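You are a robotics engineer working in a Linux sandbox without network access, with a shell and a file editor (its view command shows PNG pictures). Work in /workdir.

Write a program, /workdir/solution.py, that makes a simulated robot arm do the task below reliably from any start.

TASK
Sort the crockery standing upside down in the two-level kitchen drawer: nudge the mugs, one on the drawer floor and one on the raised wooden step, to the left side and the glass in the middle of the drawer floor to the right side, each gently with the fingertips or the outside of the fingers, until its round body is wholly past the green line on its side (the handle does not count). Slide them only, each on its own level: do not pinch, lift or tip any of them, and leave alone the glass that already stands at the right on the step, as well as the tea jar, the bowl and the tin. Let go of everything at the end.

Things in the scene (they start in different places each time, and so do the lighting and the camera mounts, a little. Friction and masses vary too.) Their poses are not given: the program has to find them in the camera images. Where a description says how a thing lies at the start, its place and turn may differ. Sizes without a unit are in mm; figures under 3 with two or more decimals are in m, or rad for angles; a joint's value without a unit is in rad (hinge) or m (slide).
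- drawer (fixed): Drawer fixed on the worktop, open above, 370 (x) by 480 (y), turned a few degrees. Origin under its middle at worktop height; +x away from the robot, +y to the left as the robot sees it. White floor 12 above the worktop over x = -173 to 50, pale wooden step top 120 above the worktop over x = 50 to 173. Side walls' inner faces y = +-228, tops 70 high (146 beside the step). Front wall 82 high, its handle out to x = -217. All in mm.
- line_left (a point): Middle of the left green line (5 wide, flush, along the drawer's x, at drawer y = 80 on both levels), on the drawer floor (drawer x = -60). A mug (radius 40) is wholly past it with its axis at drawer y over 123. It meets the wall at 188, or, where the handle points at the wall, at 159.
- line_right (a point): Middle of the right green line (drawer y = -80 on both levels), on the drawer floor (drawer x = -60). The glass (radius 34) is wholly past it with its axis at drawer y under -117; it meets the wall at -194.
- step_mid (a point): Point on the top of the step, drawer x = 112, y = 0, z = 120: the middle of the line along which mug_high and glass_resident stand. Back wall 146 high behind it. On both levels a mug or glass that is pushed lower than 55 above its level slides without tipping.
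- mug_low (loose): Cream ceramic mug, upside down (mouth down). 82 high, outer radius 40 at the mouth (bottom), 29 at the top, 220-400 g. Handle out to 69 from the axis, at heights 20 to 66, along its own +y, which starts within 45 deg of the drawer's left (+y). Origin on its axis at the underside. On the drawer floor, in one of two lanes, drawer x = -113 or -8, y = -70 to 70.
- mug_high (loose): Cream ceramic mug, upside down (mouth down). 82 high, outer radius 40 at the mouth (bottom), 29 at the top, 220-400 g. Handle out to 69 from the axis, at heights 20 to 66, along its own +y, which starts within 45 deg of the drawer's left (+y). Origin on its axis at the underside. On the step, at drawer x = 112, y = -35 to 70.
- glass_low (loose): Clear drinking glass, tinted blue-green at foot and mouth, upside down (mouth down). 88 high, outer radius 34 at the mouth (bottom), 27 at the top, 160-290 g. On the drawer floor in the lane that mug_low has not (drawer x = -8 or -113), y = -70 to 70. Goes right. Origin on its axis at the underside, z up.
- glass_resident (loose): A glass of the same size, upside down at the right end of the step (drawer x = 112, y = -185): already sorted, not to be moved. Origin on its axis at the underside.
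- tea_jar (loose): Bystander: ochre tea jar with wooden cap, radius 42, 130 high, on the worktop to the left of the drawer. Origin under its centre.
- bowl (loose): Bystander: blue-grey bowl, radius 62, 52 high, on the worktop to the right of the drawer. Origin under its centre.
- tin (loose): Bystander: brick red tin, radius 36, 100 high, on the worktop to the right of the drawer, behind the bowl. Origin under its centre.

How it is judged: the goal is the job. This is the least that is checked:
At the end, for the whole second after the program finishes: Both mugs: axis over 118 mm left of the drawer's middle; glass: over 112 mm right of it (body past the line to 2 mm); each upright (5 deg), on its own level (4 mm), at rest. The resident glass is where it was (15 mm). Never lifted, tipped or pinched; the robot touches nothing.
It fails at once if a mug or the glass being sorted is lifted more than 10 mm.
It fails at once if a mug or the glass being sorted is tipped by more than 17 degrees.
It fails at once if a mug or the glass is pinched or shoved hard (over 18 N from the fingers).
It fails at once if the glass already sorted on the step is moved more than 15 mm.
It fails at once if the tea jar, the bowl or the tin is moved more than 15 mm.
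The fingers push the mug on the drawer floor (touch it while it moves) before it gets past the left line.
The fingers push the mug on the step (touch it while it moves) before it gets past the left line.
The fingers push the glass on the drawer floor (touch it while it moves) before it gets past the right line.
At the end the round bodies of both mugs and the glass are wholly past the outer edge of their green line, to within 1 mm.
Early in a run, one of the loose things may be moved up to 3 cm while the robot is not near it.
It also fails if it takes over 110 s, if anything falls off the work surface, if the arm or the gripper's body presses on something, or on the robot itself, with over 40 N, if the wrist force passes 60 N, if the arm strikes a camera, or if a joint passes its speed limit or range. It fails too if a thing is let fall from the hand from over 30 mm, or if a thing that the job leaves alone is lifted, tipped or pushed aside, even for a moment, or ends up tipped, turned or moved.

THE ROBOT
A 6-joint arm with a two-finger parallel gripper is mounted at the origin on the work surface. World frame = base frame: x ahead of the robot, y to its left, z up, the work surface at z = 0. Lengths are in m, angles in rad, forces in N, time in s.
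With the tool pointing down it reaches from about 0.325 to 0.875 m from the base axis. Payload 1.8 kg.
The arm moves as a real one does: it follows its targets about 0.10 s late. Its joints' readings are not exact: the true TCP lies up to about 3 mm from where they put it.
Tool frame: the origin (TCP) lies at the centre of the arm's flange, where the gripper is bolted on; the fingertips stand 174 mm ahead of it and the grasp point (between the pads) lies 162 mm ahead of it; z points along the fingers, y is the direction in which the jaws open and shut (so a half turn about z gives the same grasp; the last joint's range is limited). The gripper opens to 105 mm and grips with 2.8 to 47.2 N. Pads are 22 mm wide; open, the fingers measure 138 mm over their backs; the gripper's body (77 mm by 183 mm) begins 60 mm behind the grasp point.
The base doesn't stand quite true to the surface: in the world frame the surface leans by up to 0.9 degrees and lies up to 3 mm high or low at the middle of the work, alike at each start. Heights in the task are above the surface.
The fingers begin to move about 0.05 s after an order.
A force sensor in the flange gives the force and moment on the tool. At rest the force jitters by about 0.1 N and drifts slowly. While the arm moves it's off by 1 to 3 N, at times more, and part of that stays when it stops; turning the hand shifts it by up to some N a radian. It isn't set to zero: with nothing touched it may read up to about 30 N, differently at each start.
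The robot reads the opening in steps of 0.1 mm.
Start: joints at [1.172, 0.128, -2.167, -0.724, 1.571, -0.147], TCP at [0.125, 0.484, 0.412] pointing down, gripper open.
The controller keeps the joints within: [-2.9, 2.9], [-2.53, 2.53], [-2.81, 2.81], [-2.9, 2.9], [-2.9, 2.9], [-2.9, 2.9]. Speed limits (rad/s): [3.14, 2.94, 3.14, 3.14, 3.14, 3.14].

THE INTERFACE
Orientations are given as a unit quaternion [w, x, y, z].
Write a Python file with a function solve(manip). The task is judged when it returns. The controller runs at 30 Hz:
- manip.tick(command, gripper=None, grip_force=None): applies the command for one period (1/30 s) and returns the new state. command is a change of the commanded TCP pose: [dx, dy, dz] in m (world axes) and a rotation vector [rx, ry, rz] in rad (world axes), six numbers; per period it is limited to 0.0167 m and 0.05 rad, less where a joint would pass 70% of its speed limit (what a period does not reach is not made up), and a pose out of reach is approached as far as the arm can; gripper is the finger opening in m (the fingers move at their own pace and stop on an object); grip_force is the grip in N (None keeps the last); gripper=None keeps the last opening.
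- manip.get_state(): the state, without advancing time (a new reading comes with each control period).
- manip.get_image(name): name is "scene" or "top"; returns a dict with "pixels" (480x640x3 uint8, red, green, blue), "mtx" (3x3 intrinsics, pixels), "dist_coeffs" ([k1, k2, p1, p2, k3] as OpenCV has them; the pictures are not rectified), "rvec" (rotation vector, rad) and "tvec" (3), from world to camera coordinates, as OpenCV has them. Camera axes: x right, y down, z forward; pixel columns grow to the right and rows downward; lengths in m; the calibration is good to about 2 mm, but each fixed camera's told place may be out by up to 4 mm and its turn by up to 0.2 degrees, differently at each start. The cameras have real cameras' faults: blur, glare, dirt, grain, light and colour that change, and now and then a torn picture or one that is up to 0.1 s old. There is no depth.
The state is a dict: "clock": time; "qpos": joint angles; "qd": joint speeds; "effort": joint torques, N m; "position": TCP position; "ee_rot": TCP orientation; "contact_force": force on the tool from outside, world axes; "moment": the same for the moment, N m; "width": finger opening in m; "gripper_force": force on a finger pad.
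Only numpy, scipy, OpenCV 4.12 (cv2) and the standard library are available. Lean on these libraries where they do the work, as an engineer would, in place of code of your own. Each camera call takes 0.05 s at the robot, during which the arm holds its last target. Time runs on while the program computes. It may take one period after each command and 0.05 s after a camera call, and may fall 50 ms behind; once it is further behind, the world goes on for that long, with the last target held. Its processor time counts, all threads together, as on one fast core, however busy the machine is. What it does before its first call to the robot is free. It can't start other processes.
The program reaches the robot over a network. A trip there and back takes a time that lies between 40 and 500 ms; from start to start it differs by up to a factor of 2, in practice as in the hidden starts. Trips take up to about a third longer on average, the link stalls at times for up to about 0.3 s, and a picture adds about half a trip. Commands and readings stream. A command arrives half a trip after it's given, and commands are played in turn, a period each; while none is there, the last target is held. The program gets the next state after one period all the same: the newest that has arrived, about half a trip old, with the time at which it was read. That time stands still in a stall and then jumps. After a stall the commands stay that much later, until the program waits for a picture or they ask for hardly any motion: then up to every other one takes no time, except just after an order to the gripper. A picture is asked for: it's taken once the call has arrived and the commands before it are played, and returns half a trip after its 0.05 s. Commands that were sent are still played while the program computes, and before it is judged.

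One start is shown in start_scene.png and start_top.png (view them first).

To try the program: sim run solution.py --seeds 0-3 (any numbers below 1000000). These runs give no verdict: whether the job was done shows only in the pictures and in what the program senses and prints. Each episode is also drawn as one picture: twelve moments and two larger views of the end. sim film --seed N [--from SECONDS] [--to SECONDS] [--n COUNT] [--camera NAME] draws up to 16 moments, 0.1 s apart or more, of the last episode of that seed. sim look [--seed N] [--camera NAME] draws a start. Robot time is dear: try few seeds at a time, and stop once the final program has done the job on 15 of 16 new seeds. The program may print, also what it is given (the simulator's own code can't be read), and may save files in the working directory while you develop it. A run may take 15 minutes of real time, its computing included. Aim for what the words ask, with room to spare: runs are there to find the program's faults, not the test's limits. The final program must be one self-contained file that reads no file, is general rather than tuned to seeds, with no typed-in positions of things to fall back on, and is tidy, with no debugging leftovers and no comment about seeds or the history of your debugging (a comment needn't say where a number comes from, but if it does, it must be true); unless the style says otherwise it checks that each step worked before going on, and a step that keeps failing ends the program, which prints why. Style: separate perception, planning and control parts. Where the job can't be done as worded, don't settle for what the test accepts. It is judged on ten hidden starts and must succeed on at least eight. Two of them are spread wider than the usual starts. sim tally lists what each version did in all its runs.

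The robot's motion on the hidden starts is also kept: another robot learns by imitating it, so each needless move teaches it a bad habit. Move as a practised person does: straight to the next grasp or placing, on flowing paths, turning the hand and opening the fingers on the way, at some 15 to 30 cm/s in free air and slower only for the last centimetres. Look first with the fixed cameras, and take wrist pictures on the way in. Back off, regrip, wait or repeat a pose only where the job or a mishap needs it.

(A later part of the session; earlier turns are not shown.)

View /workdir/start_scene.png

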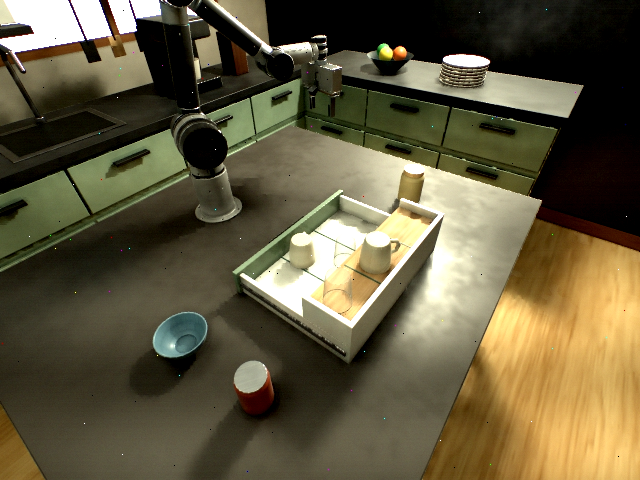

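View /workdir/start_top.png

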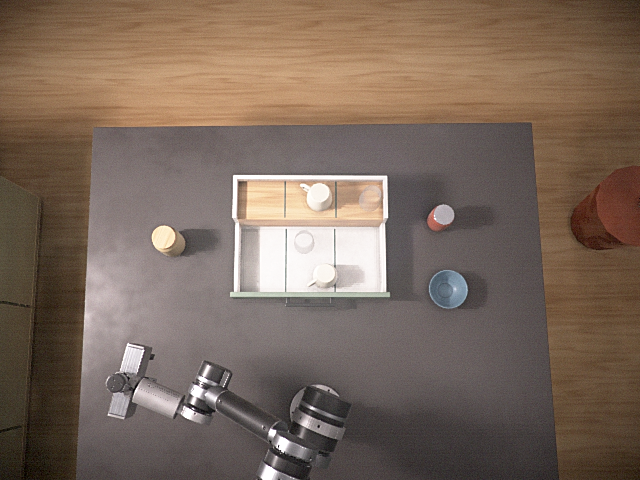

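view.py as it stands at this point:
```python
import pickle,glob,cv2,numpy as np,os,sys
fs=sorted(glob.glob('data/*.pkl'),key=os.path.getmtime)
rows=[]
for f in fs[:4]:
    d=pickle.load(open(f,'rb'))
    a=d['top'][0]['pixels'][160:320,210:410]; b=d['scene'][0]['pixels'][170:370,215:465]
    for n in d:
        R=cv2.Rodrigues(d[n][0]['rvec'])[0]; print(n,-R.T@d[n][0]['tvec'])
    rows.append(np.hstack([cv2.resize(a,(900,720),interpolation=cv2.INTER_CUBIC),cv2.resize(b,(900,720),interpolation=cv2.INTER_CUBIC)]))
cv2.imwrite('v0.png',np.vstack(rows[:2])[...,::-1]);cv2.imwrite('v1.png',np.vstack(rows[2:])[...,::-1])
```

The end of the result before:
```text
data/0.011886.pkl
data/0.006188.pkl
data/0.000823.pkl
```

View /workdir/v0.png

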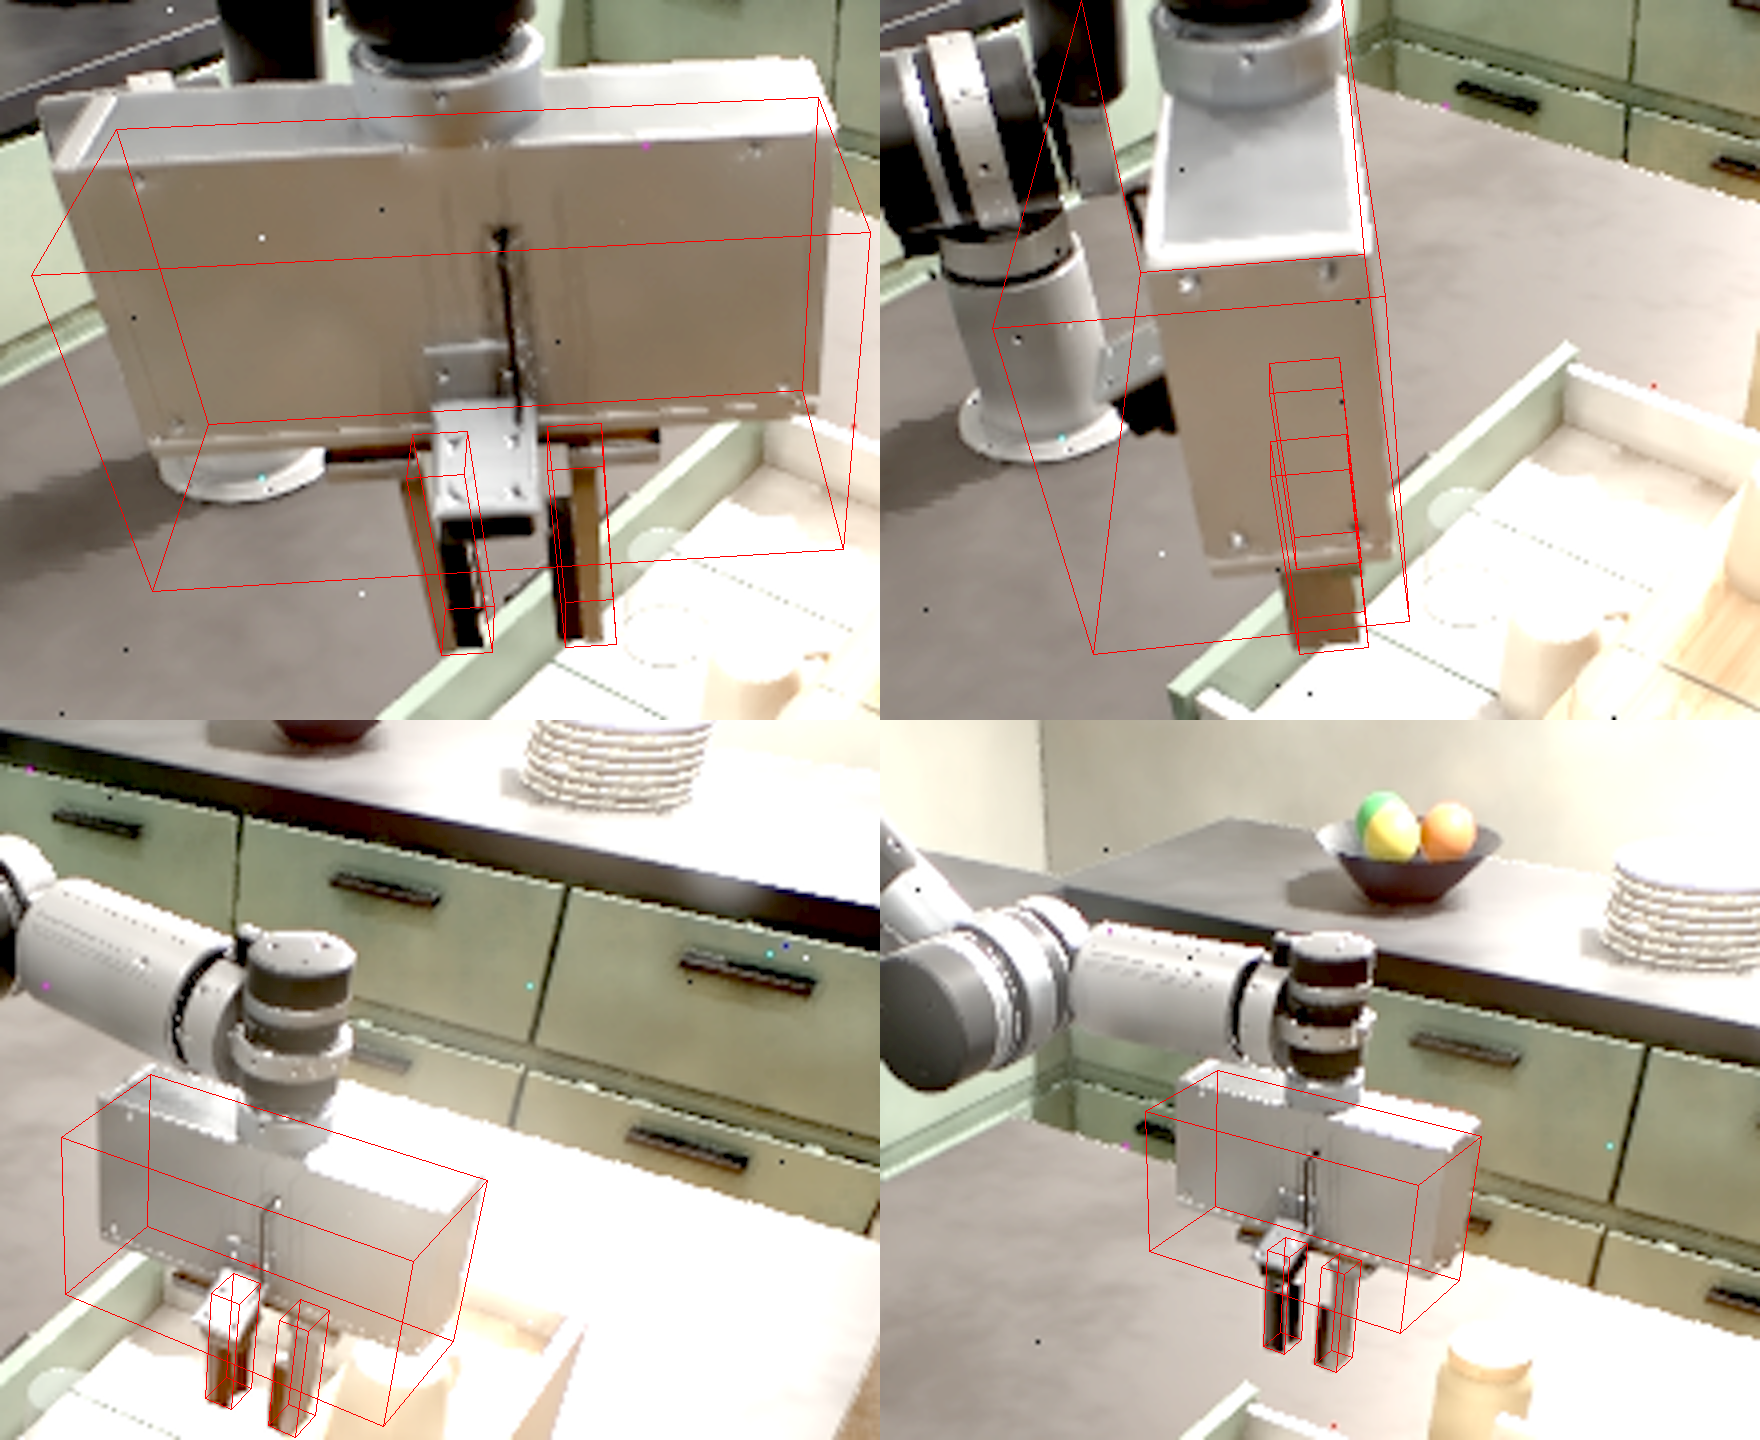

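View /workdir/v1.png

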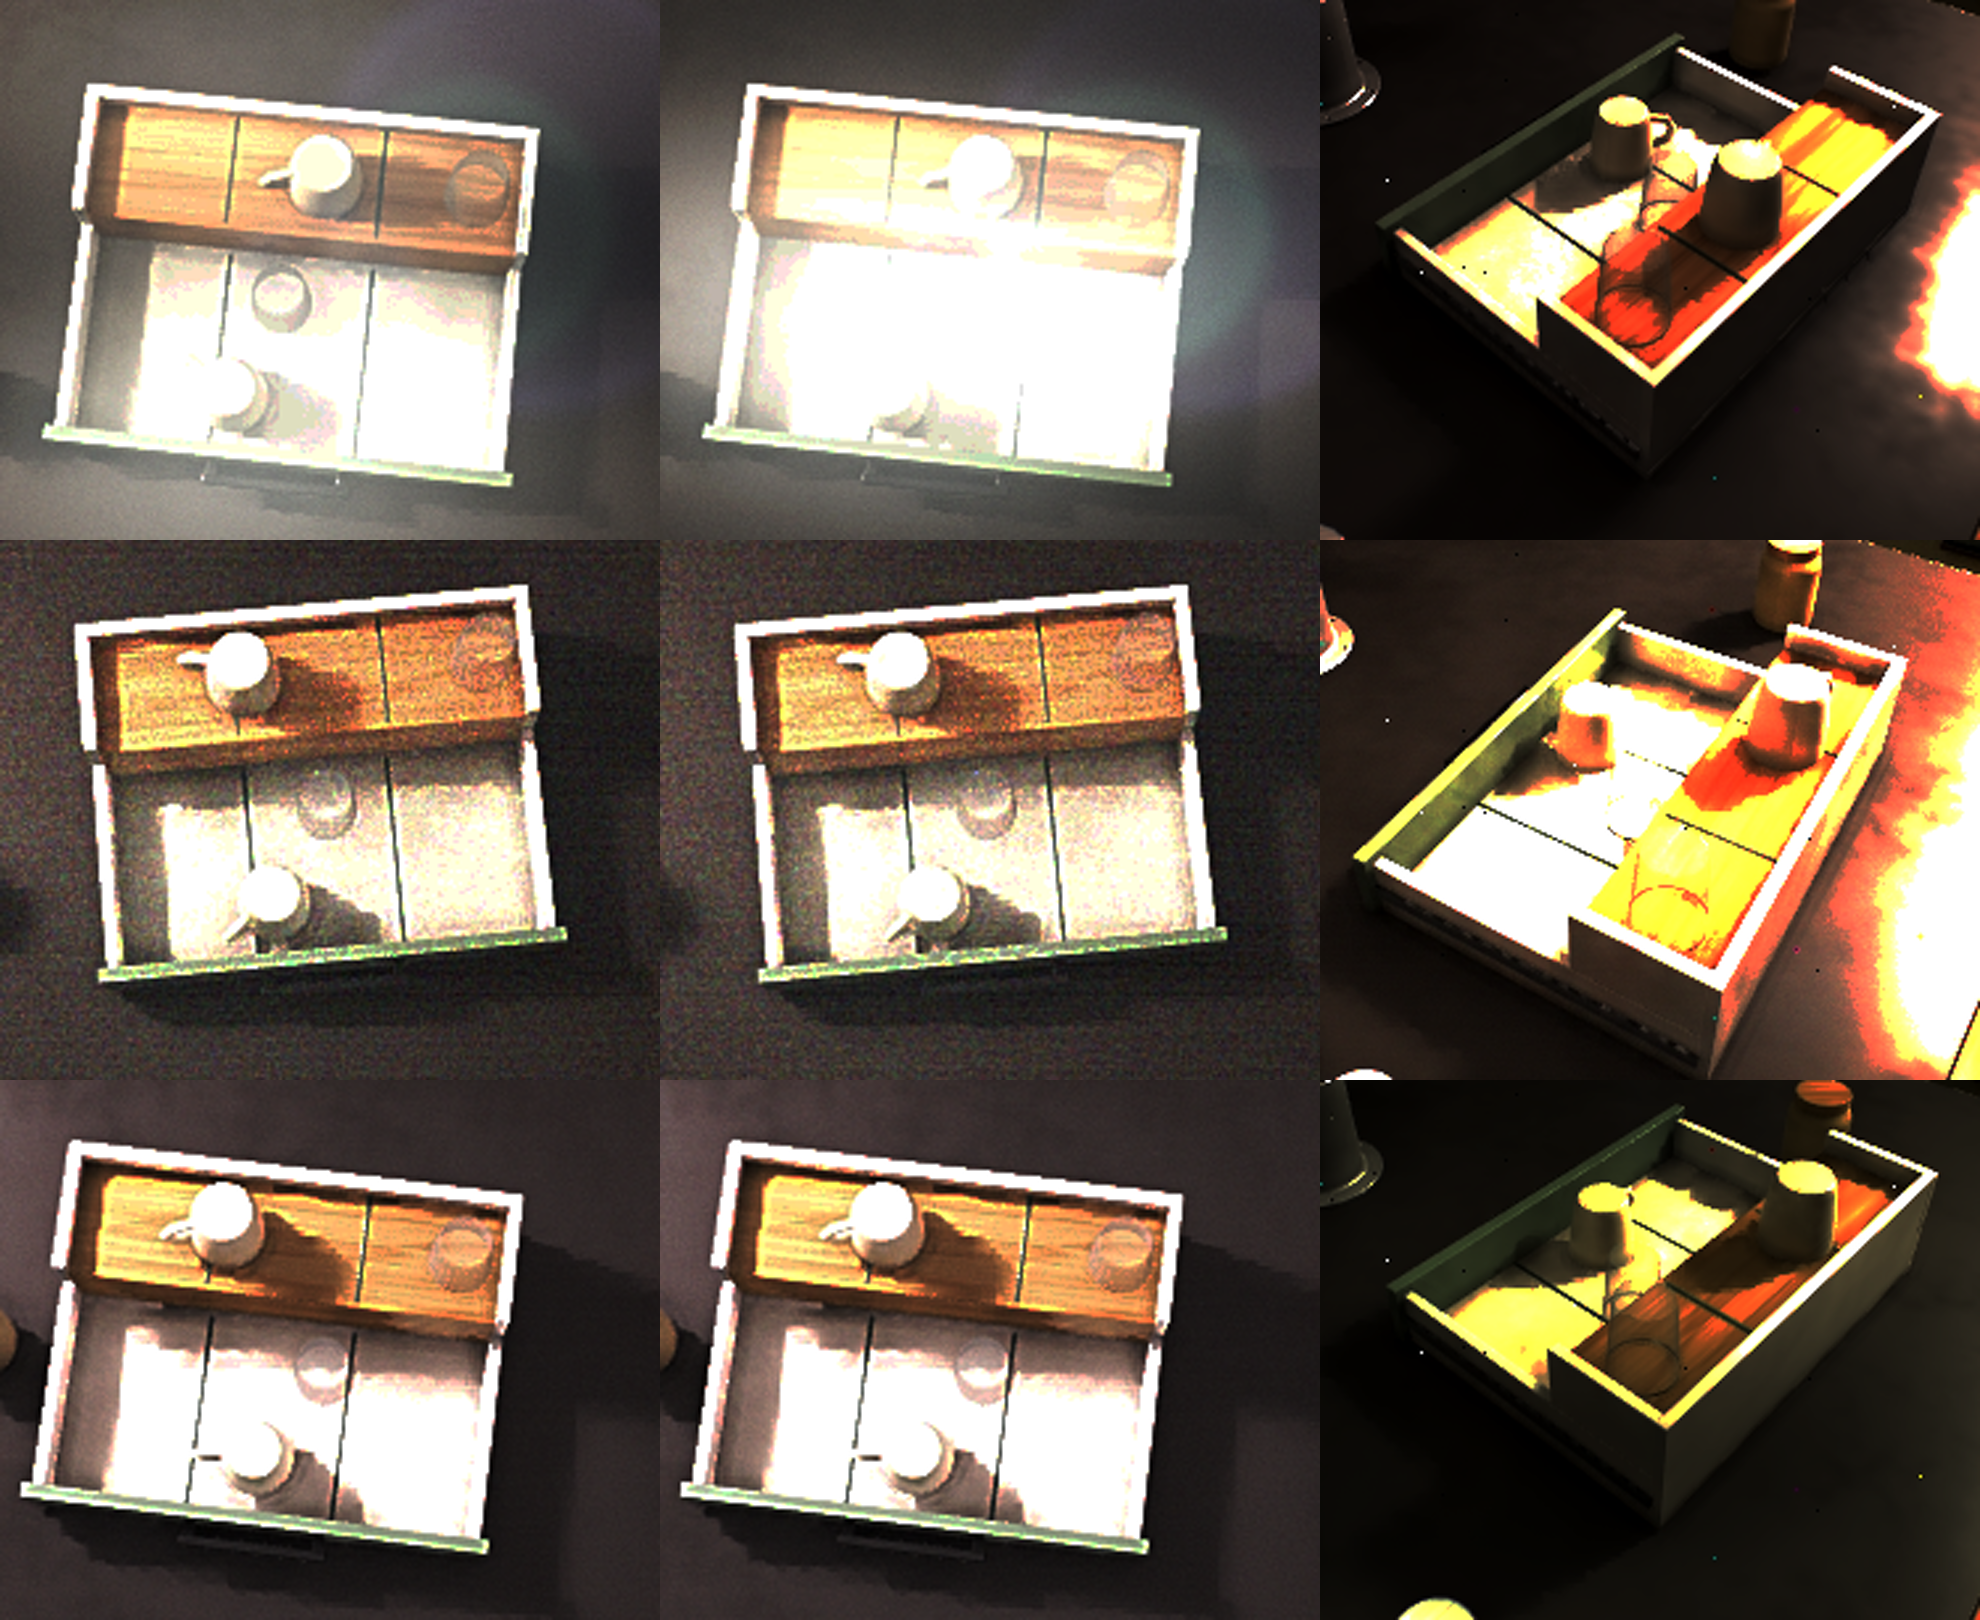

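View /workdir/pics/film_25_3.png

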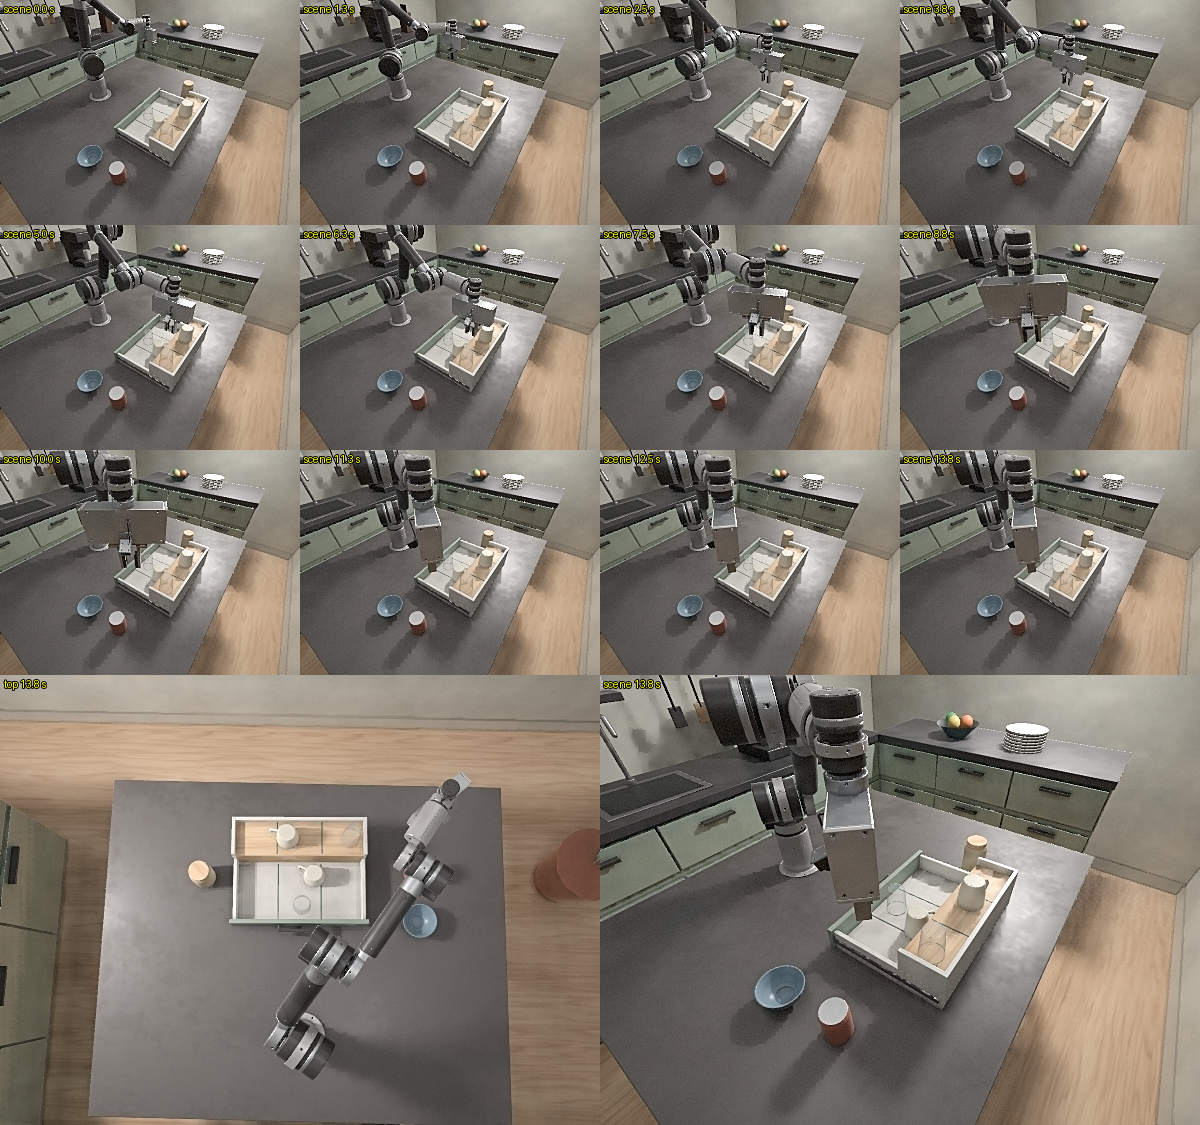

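```bash
cd /workdir; cat > p1.py <<'E'
"""Sort the upside-down crockery in a two-level drawer by sliding it with the fingertips.

Perception fits edge models of the drawer and the crockery to the two fixed cameras.
Planning lays out one straight push per piece: the slightly parted fingertips stand side
by side behind it, so that it centres itself between them and cannot roll off.
Control streams smooth paths and watches the wrist force.

Lengths are in metres. Unless a name says "world", places are in the drawer's frame.
"""
import itertools
from dataclasses import dataclass

import cv2
import numpy as np
from scipy.ndimage import gaussian_filter1d
from scipy.optimize import least_squares
from scipy.spatial.transform import Rotation

cv2.setNumThreads(1)


class TaskError(Exception):
    """A step failed in a way that the program cannot put right."""


# ----------------------------------------------------------------------------------------
# Geometry
# ----------------------------------------------------------------------------------------

@dataclass
class Pose:
    """A rigid transform."""
    rot: np.ndarray
    pos: np.ndarray

    @staticmethod
    def from_vector(v):
        """From a translation followed by a rotation vector."""
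        return Pose(cv2.Rodrigues(np.asarray(v[3:], float))[0], np.asarray(v[:3], float))

    def __call__(self, points):
        return points @ self.rot.T + self.pos

    def __matmul__(self, other):
        return Pose(self.rot @ other.rot, self(other.pos))

    def inverse(self):
        return Pose(self.rot.T, -self.rot.T @ self.pos)


def unit(v):
    return v / (np.linalg.norm(v, axis=-1, keepdims=True) + 1e-12)


def corners(box):
    """The eight corners of a box given as (lowest corner, highest corner)."""
    return np.array(list(itertools.product(*zip(*box))))


FLOOR_Z, STEP_Z, STEP_X = 0.012, 0.120, 0.050
INNER_X, INNER_Y, OUTER_X, OUTER_Y = 0.173, 0.228, 0.185, 0.240
SIDE_Z, FRONT_Z, BACK_Z = 0.070, 0.082, 0.146
LINE_Y, LINE_WIDTH = 0.080, 0.005
FRONT_LANE, BACK_LANE, STEP_LANE = -0.113, -0.008, 0.112


# ----------------------------------------------------------------------------------------
# Perception
# ----------------------------------------------------------------------------------------

def sample(image, uv):
    """Bilinear look-up at a 2-D array of pixel positions."""
    return cv2.remap(image, uv.astype(np.float32), None, cv2.INTER_LINEAR)


def edge_field(pixels, spread):
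    """Edge direction as a double-angle vector, near unit length wherever an edge stands
    out from the local grain, so that faint edges count as much as strong ones."""
    smooth = cv2.GaussianBlur(pixels, (0, 0), 0.7)
    grey = cv2.transform(smooth, np.full((3, 3), 1 / 3))
    smooth = cv2.addWeighted(smooth, 0.6, grey, 0.4, 0)
    gx = cv2.Scharr(smooth, -1, 1, 0, scale=1 / 32)
    gy = cv2.Scharr(smooth, -1, 0, 1, scale=1 / 32)
    xx, yy, xy = (cv2.GaussianBlur(cv2.transform(g, np.ones((1, 3))), (0, 0), spread)
                  for g in (gx * gx, gy * gy, gx * gy))
    energy = xx + yy
    grain = cv2.medianBlur(cv2.convertScaleAbs(np.sqrt(energy), alpha=12), 31) / np.float32(12)
    return np.dstack([xx - yy, 2 * xy]) / (energy + 2 * grain ** 2 + 0.2)[..., None]


def double_angle(v):
    return np.stack([v[..., 0] ** 2 - v[..., 1] ** 2, 2 * v[..., 0] * v[..., 1]], -1)


class Picture:
    """An undistorted picture; `pose` takes points to the camera's frame."""

    def __init__(self, raw):
        self.mtx = np.asarray(raw["mtx"], float)
        self.pixels = cv2.undistort(raw["pixels"].astype(np.float32), self.mtx,
                                    np.asarray(raw["dist_coeffs"], float))
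        self.pose = Pose.from_vector(np.r_[np.ravel(raw["tvec"]), np.ravel(raw["rvec"])])

    def project(self, points):
        h = self.pose(points) @ self.mtx.T
        return h[..., :2] / h[..., 2:]

    def project_edges(self, points, tangents):
        """Pixel positions and image normals of points on edges."""
        uv = self.project(points)
        along = unit(self.project(points + 1e-3 * tangents) - uv)
        return uv, along[:, ::-1] * [1, -1]


def drawer_edges(camera):
    """Points, tangents and is-a-painted-line flags of the drawer edges a camera sees."""
    edges = [((OUTER_X, -OUTER_Y, BACK_Z), (OUTER_X, OUTER_Y, BACK_Z), False),
             ((STEP_X, -INNER_Y, STEP_Z), (STEP_X, INNER_Y, STEP_Z), False),
             ((-INNER_X, -INNER_Y, FRONT_Z), (-INNER_X, INNER_Y, FRONT_Z), False)]
    for y in (-LINE_Y, LINE_Y):
        edges += [((-INNER_X, y, FLOOR_Z), (0, y, FLOOR_Z), True),
                  ((STEP_X, y, STEP_Z), (0.155, y, STEP_Z), True)]
    for y in (-OUTER_Y, OUTER_Y):
        edges += [((-INNER_X, y, SIDE_Z), (STEP_X, y, SIDE_Z), False),
                  ((STEP_X, y, BACK_Z), (OUTER_X, y, BACK_Z), False)]
    if camera == "top":
        edges += [((STEP_X, -INNER_Y, FLOOR_Z), (STEP_X, INNER_Y, FLOOR_Z), False)]
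    else:
        edges += [((INNER_X, -INNER_Y, BACK_Z), (INNER_X, INNER_Y, BACK_Z), False),
                  ((STEP_X, -INNER_Y, BACK_Z), (INNER_X, -INNER_Y, BACK_Z), False),
                  ((-INNER_X, -0.18, FLOOR_Z), (-INNER_X, INNER_Y, FLOOR_Z), False),
                  ((OUTER_X, -OUTER_Y, 0), (OUTER_X, OUTER_Y, 0), False)]
    rows = []
    for a, b, painted in edges:
        span = np.subtract(b, a)
        for point in np.linspace(a, b, int(np.linalg.norm(span) / 0.008))[1:-1]:
            rows.append(np.r_[point, unit(span), painted])
    rows = np.array(rows)
    return rows[:, :3], rows[:, 3:6], rows[:, 6] > 0


DRAWER_EDGES = {camera: drawer_edges(camera) for camera in ("top", "scene")}


def find_drawer_roughly(top):
    """Match the drawer's outline over the whole top picture; returns world (x, y, yaw)."""
    field = cv2.pyrDown(edge_field(top.pixels, 1.0))
    eye = top.pose.inverse()

    def on_rim_plane(uv):
        ray = eye.rot @ np.linalg.solve(top.mtx, np.r_[uv, 1])
        return eye.pos + ray * (SIDE_Z - eye.pos[2]) / ray[2]

    centre = top.mtx[:2, 2]
    points, tangents, _ = DRAWER_EDGES["top"]
    matches = []
    for yaw in np.radians(np.arange(-20, 21, 2)):
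        pose = Pose.from_vector(np.r_[on_rim_plane(centre)[:2], 0, 0, 0, yaw])
        uv, normals = top.project_edges(pose(points), tangents @ pose.rot.T)
        cells = np.rint(uv / 2).astype(int)
        origin = cells.min(0)
        cells -= origin
        template = np.zeros((*(cells.max(0)[::-1] + 1), 2), np.float32)
        template[cells[:, 1], cells[:, 0]] = double_angle(normals)
        _, score, _, place = cv2.minMaxLoc(cv2.matchTemplate(field, template, cv2.TM_CCORR))
        matches.append((score, *on_rim_plane(centre + 2 * (place - origin))[:2], yaw))
    return max(matches)[1:]


def snap_to_edges(picture, edges, reach):
    """Look `reach` pixels to either side of each model point for the edge or line there."""
    points, tangents, painted = edges
    uv, normals = picture.project_edges(points, tangents)
    step = 0.25
    offsets = np.arange(-reach - 3, reach + 3 + step, step)
    across = uv[:, None] + offsets[:, None] * normals[:, None]
    along = (normals[:, ::-1] * [1, -1])[:, None]
    profile = sum(sample(picture.pixels, across + k * along) for k in (-1, 0, 1))
    slope = np.linalg.norm(gaussian_filter1d(profile, 0.6 / step, axis=1, order=1), axis=2)
    grey = profile.sum(2)
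    valley = gaussian_filter1d(grey - grey.mean(1, keepdims=True), 0.8 / step, axis=1, order=2)
    strength = np.where(painted[:, None], valley, slope) * (np.abs(offsets) <= reach)
    found = offsets[strength.argmax(1)]
    peaked = np.abs(found) < reach
    return points[peaked], (uv + found[:, None] * normals)[peaked], normals[peaked]


def fit_drawer(pictures):
    """Fit the drawer's pose together with a small correction to each camera's mount.

    Leaves each picture's pose relative to the drawer. Returns the drawer's world pose and
    the share of the model's edges that was found in the poorer picture."""
    told = {name: picture.pose for name, picture in pictures.items()}
    x, y, yaw = find_drawer_roughly(pictures["top"])
    start = np.r_[x, y, 0, 0, 0, yaw, np.zeros(6 * len(pictures))]
    sigma = np.r_[1, 1, 0.002, 0.008, 0.008, 1,
                  np.tile([0.002] * 3 + [0.0015] * 3, len(pictures))]

    def place_cameras(params):
        drawer, *mounts = map(Pose.from_vector, params.reshape(-1, 6))
        for name, mount in zip(pictures, mounts):
            pictures[name].pose = mount @ told[name] @ drawer

    def misses(name):
        points, uv, normals = found[name]
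        return np.sum((pictures[name].project(points) - uv) * normals, 1)

    def residuals(params):
        place_cameras(params)
        return np.concatenate([(params - start) / sigma]
                              + [weights[name] * misses(name) for name in pictures])

    params = start
    for reach in (4, 3, 2, 1.5, 1.5):
        place_cameras(params)
        found = {name: snap_to_edges(picture, DRAWER_EDGES[name], reach)
                 for name, picture in pictures.items()}
        weights = {name: 0.7 / np.hypot(1, 2 * misses(name) / reach) for name in pictures}
        params = least_squares(residuals, params, x_scale=0.002, max_nfev=3).x
    place_cameras(params)
    share = min(np.sum(np.abs(misses(name)) < 0.8) / len(DRAWER_EDGES[name][0])
                for name in pictures)
    return Pose.from_vector(params[:6]), share
E
cat > t1.py <<'E'
from p1 import *
import pickle,glob,os,time
log,out=pickle.load(open('mv.pkl','rb'))
def ray(k,uv,box,ax,val):
    P=Picture(out[k][1]); s=out[k][2]; T=Pose(Rotation.from_quat(np.roll(s['ee_rot'],-1)).as_matrix(),s['position'])
    e=(P.pose@T).inverse(); r=e.rot@np.linalg.solve(P.mtx,np.r_[np.array(uv)/4-.5+box,1]); return np.round(1000*(e.pos+r*(val-e.pos[ax])/r[ax]))
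for uv in [(220,370),(225,400),(260,432),(295,432)]: print(ray(3,uv,(170,100),1,.012))
for uv in [(335,575),(512,560)]: print('body',ray(3,uv,(170,100),1,.0915))
for uv in [(436,515),(541,510),(533,535)]: print(ray(2,uv,(150,90),0,-.055),ray(2,uv,(150,90),0,-.065))
print('rail',ray(2,(328,478),(150,90),0,-.012),ray(2,(660,460),(150,90),0,-.012))
fs=sorted(glob.glob('data/*.pkl'),key=os.path.getmtime);V=[];ims=[];RES={'top':[],'scene':[]}
for f in fs:
    d=pickle.load(open(f,'rb')); t=time.process_time()
    P={n:Picture(d[n][0]) for n in d}; told={n:P[n].pose for n in P}
    D,sh=fit_drawer(P); t=time.process_time()-t
    v=np.r_[D.pos*1000,np.degrees(D.rot[:2,2]),np.degrees(np.arctan2(D.rot[1,0],D.rot[0,0]))];V.append(v)
    print(f,v.round(2),'%.2f %.2fs'%(sh,t),[((told[n].inverse()@P[n].pose).pos*1000-v[:3]).round(1) for n in P])
    for n in P:
        pts,uv,nr=snap_to_edges(P[n],DRAWER_EDGES[n],2.5); m=np.sum((P[n].project(pts)-uv)*nr,1); dd={tuple(p):x for p,x in zip(pts,m)}
        RES[n].append([dd.get(tuple(p),np.nan) for p in DRAWER_EDGES[n][0]])
print(np.mean(V,0),np.std(V,0))
for n in RES:
    p=DRAWER_EDGES[n][0]; b=np.r_[0,np.nonzero(np.linalg.norm(np.diff(p,axis=0),axis=1)>.012)[0]+1,len(p)]; r=np.array(RES[n])
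    for i,j in zip(b,b[1:]): print(n,p[i].round(3),p[j-1].round(3),np.nanmedian(r[:,i:j]).round(2),np.nanstd(np.nanmedian(r[:,i:j],1)).round(2))
E
export OMP_NUM_THREADS=1 OPENBLAS_NUM_THREADS=1; python3 -W ignore -c "
import numpy as np; np.set_printoptions(suppress=True,linewidth=200); exec(open('t1.py').read())"
```

```text
[-54.  12.  73.]
[-54.  12.  83.]
[-47.  12.  95.]
[-37.  12.  96.]
body [-22.  92.  80.]
body [19. 92. 81.]
[-55. -15.  82.] [-65. -13.  74.]
[-55.  12.  82.] [-65.  13.  74.]
[-55.   9.  90.] [-65.  10.  82.]
rail [-12. -51. 100.] [-12.  45. 100.]
data/0.020911.pkl [583.76  62.34  -0.6    0.44  -0.04  -5.64] 0.90 0.16s [array([ 4.5, -0.4,  1.2]), array([-1.6, -0. , -1.3])]
data/0.009825.pkl [524.62  -2.62   0.9    0.73  -0.11  -6.75] 0.75 0.17s [array([3.3, 1.6, 1.5]), array([-1.6, -0.7,  0. ])]
data/0.001139.pkl [589.46  19.04  -1.16   0.54   0.17   1.1 ] 0.85 0.17s [array([ 0.6, -2.4,  0.9]), array([-0. ,  0.4, -2.3])]
data/0.012416.pkl [547.81 -61.12  -0.52   0.48   0.36   6.14] 0.70 0.17s [array([-3.3,  6.6,  0.3]), array([ 1.3, -3.1, -2.1])]
data/0.023402.pkl [546.71 -34.13  -0.56   0.6    0.1   -1.54] 0.83 0.17s [array([-1.1, -2.7,  0.3]), array([ 0.5,  0.9, -1.1])]
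data/0.003016.pkl [575.35 -34.14  -1.05   0.54   0.03  -2.94] 0.89 0.17s [array([-0.5,  0.2,  1.1]), array([ 0.3, -0.8, -2.5])]
data/0.003623.pkl [560.9  119.15  -1.28   0.77   0.16  -3.75] 0.93 0.17s [array([ 0.4, -1.8,  0.3]), array([ 0.4,  0.6, -1.8])]
data/0.001790.pkl [555.39 -66.    -0.82   0.74  -0.02  -5.81] 0.93 0.17s [array([-1.7, -2.2, -0.7]), array([ 0.1,  0.7, -0.1])]
data/0.032059.pkl [558.23 102.14  -2.62   0.62   0.07   3.83] 0.60 0.17s [array([-2.1, -0.3,  0.5]), array([ 1.5, -0.6, -4.4])]
data/0.011886.pkl [537.86  44.39  -0.33   0.71   0.15  -6.45] 0.89 0.17s [array([-2.5,  0.8,  1.8]), array([ 1.7, -0.7, -3.1])]
data/0.006188.pkl [586.28   6.04   0.32   0.45  -0.18   3.78] 0.85 0.17s [array([ 5. , -0.9,  2.9]), array([-1.8, -0.1, -1.8])]
data/0.028350.pkl [ 526.48 -113.06    2.44    0.04    1.34   -5.73] 0.51 0.17s [array([-0.9,  2.1, -0.4]), array([ 0.7, -0.1,  2.6])]
data/0.012910.pkl [606.69  49.88  -1.94   0.32   0.09  -4.51] 0.73 0.17s [array([-0.3,  2.2,  1.6]), array([ 0.7, -1.8, -4.6])]
data/0.003090.pkl [587.71  93.12  -1.9    0.52  -0.2   -3.12] 0.67 0.17s [array([ 4.7, -0.6,  1.3]), array([-2. , -0.6, -3. ])]
data/0.005506.pkl [523.02 -84.19  -0.54   1.     0.08  -6.29] 0.82 0.17s [array([-2. ,  3.1,  0.4]), array([ 0.8, -1.4, -1.8])]
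data/0.022035.pkl [600.04 -62.29  -0.24   0.59  -0.1    5.08] 0.89 0.15s [array([-0.6,  1. ,  1.1]), array([ 0.6, -0.5, -1.5])]
data/0.000823.pkl [535.73  67.76   0.15   1.17   0.18  -5.72] 0.72 0.14s [array([-2.5,  2.1,  2. ]), array([ 1.3, -1.2, -2.8])]
data/0.014867.pkl [ 594.35 -123.39   -2.19    0.76    0.06   -2.12] 0.94 0.15s [array([-2.2, -6.3,  1.7]), array([ 1.8,  2. , -4.2])]
data/0.007971.pkl [585.49 -35.24   0.46   0.4    0.24  -1.9 ] 0.53 0.15s [array([1.8, 6. , 1. ]), array([-1. , -2.8, -0.9])]
data/0.013193.pkl [557.36 -69.53  -1.52   0.72   0.03  -5.96] 0.90 0.15s [array([ 3.1,  2.9, -0.6]), array([-1.5, -1.1, -0.6])]
data/0.024506.pkl [537.88  25.15  -0.42   0.68   0.26   0.27] 0.90 0.15s [array([-1.7, -1.8,  1.7]), array([ 1.6,  0.5, -2.8])]
data/0.006226.pkl [596.47 -40.5    0.05   0.7   -0.05  -5.72] 0.87 0.15s [array([3.6, 3.6, 1.4]), array([-1.7, -1.7, -1.2])]
data/0.017108.pkl [531.42 -80.15  -0.89   0.61   0.11  -5.5 ] 0.84 0.15s [array([ 0.6, -4.3,  1.1]), array([-0. ,  1.3, -1.9])]
data/0.013005.pkl [566.23  11.48  -0.87   0.69   0.05   2.01] 0.85 0.15s [array([ 1.1, -1.4,  0.6]), array([-0.5,  0.2, -1.5])]
[563.13384335  -8.57817352  -0.63047741   0.61823959   0.11502894  -2.38423109] [26.10767841 67.44714034  1.05652834  0.21749079  0.28699935  3.98350773]
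top [ 0.185 -0.232  0.146] [0.185 0.232 0.146] 0.0 0.12
top [ 0.05 -0.22  0.12] [0.05 0.22 0.12] 0.0 0.32
top [-0.173 -0.22   0.082] [-0.173  0.22   0.082] 0.0 0.42
top [-0.164 -0.08   0.012] [-0.009 -0.08   0.012] 0.0 0.12
top [ 0.059 -0.08   0.12 ] [ 0.146 -0.08   0.12 ] 0.0 0.13
top [-0.164  0.08   0.012] [-0.009  0.08   0.012] 0.25 0.1
top [0.059 0.08  0.12 ] [0.146 0.08  0.12 ] 0.25 0.17
top [-0.164 -0.24   0.07 ] [ 0.041 -0.24   0.07 ] 0.0 0.12
top [ 0.059 -0.24   0.146] [ 0.176 -0.24   0.146] 0.0 0.13
top [-0.164  0.24   0.07 ] [0.041 0.24  0.07 ] -0.25 0.15
top [0.059 0.24  0.146] [0.176 0.24  0.146] -0.25 0.14
top [ 0.05  -0.22   0.012] [0.05  0.22  0.012] 0.0 0.24
scene [ 0.185 -0.232  0.146] [0.185 0.232 0.146] 0.5 0.4
scene [ 0.05 -0.22  0.12] [0.05 0.22 0.12] 0.0 0.37
scene [-0.173 -0.22   0.082] [-0.173  0.22   0.082] 0.25 0.61
scene [-0.164 -0.08   0.012] [-0.009 -0.08   0.012] 0.0 0.12
scene [ 0.059 -0.08   0.12 ] [ 0.146 -0.08   0.12 ] 0.25 0.22
scene [-0.164  0.08   0.012] [-0.009  0.08   0.012] 0.0 0.12
scene [0.059 0.08  0.12 ] [0.146 0.08  0.12 ] 0.25 0.6
scene [-0.164 -0.24   0.07 ] [ 0.041 -0.24   0.07 ] 0.0 0.22
scene [ 0.059 -0.24   0.146] [ 0.176 -0.24   0.146] 0.0 0.3
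scene [-0.164  0.24   0.07 ] [0.041 0.24  0.07 ] -0.25 0.18
scene [0.059 0.24  0.146] [0.176 0.24  0.146] -0.25 0.53
scene [ 0.173 -0.22   0.146] [0.173 0.22  0.146] 0.0 0.32
scene [ 0.059 -0.228  0.146] [ 0.164 -0.228  0.146] -0.5 0.43
scene [-0.173 -0.172  0.012] [-0.173  0.22   0.012] 0.0 0.39
scene [ 0.185 -0.232  0.   ] [0.185 0.232 0.   ] -0.25 0.39
```

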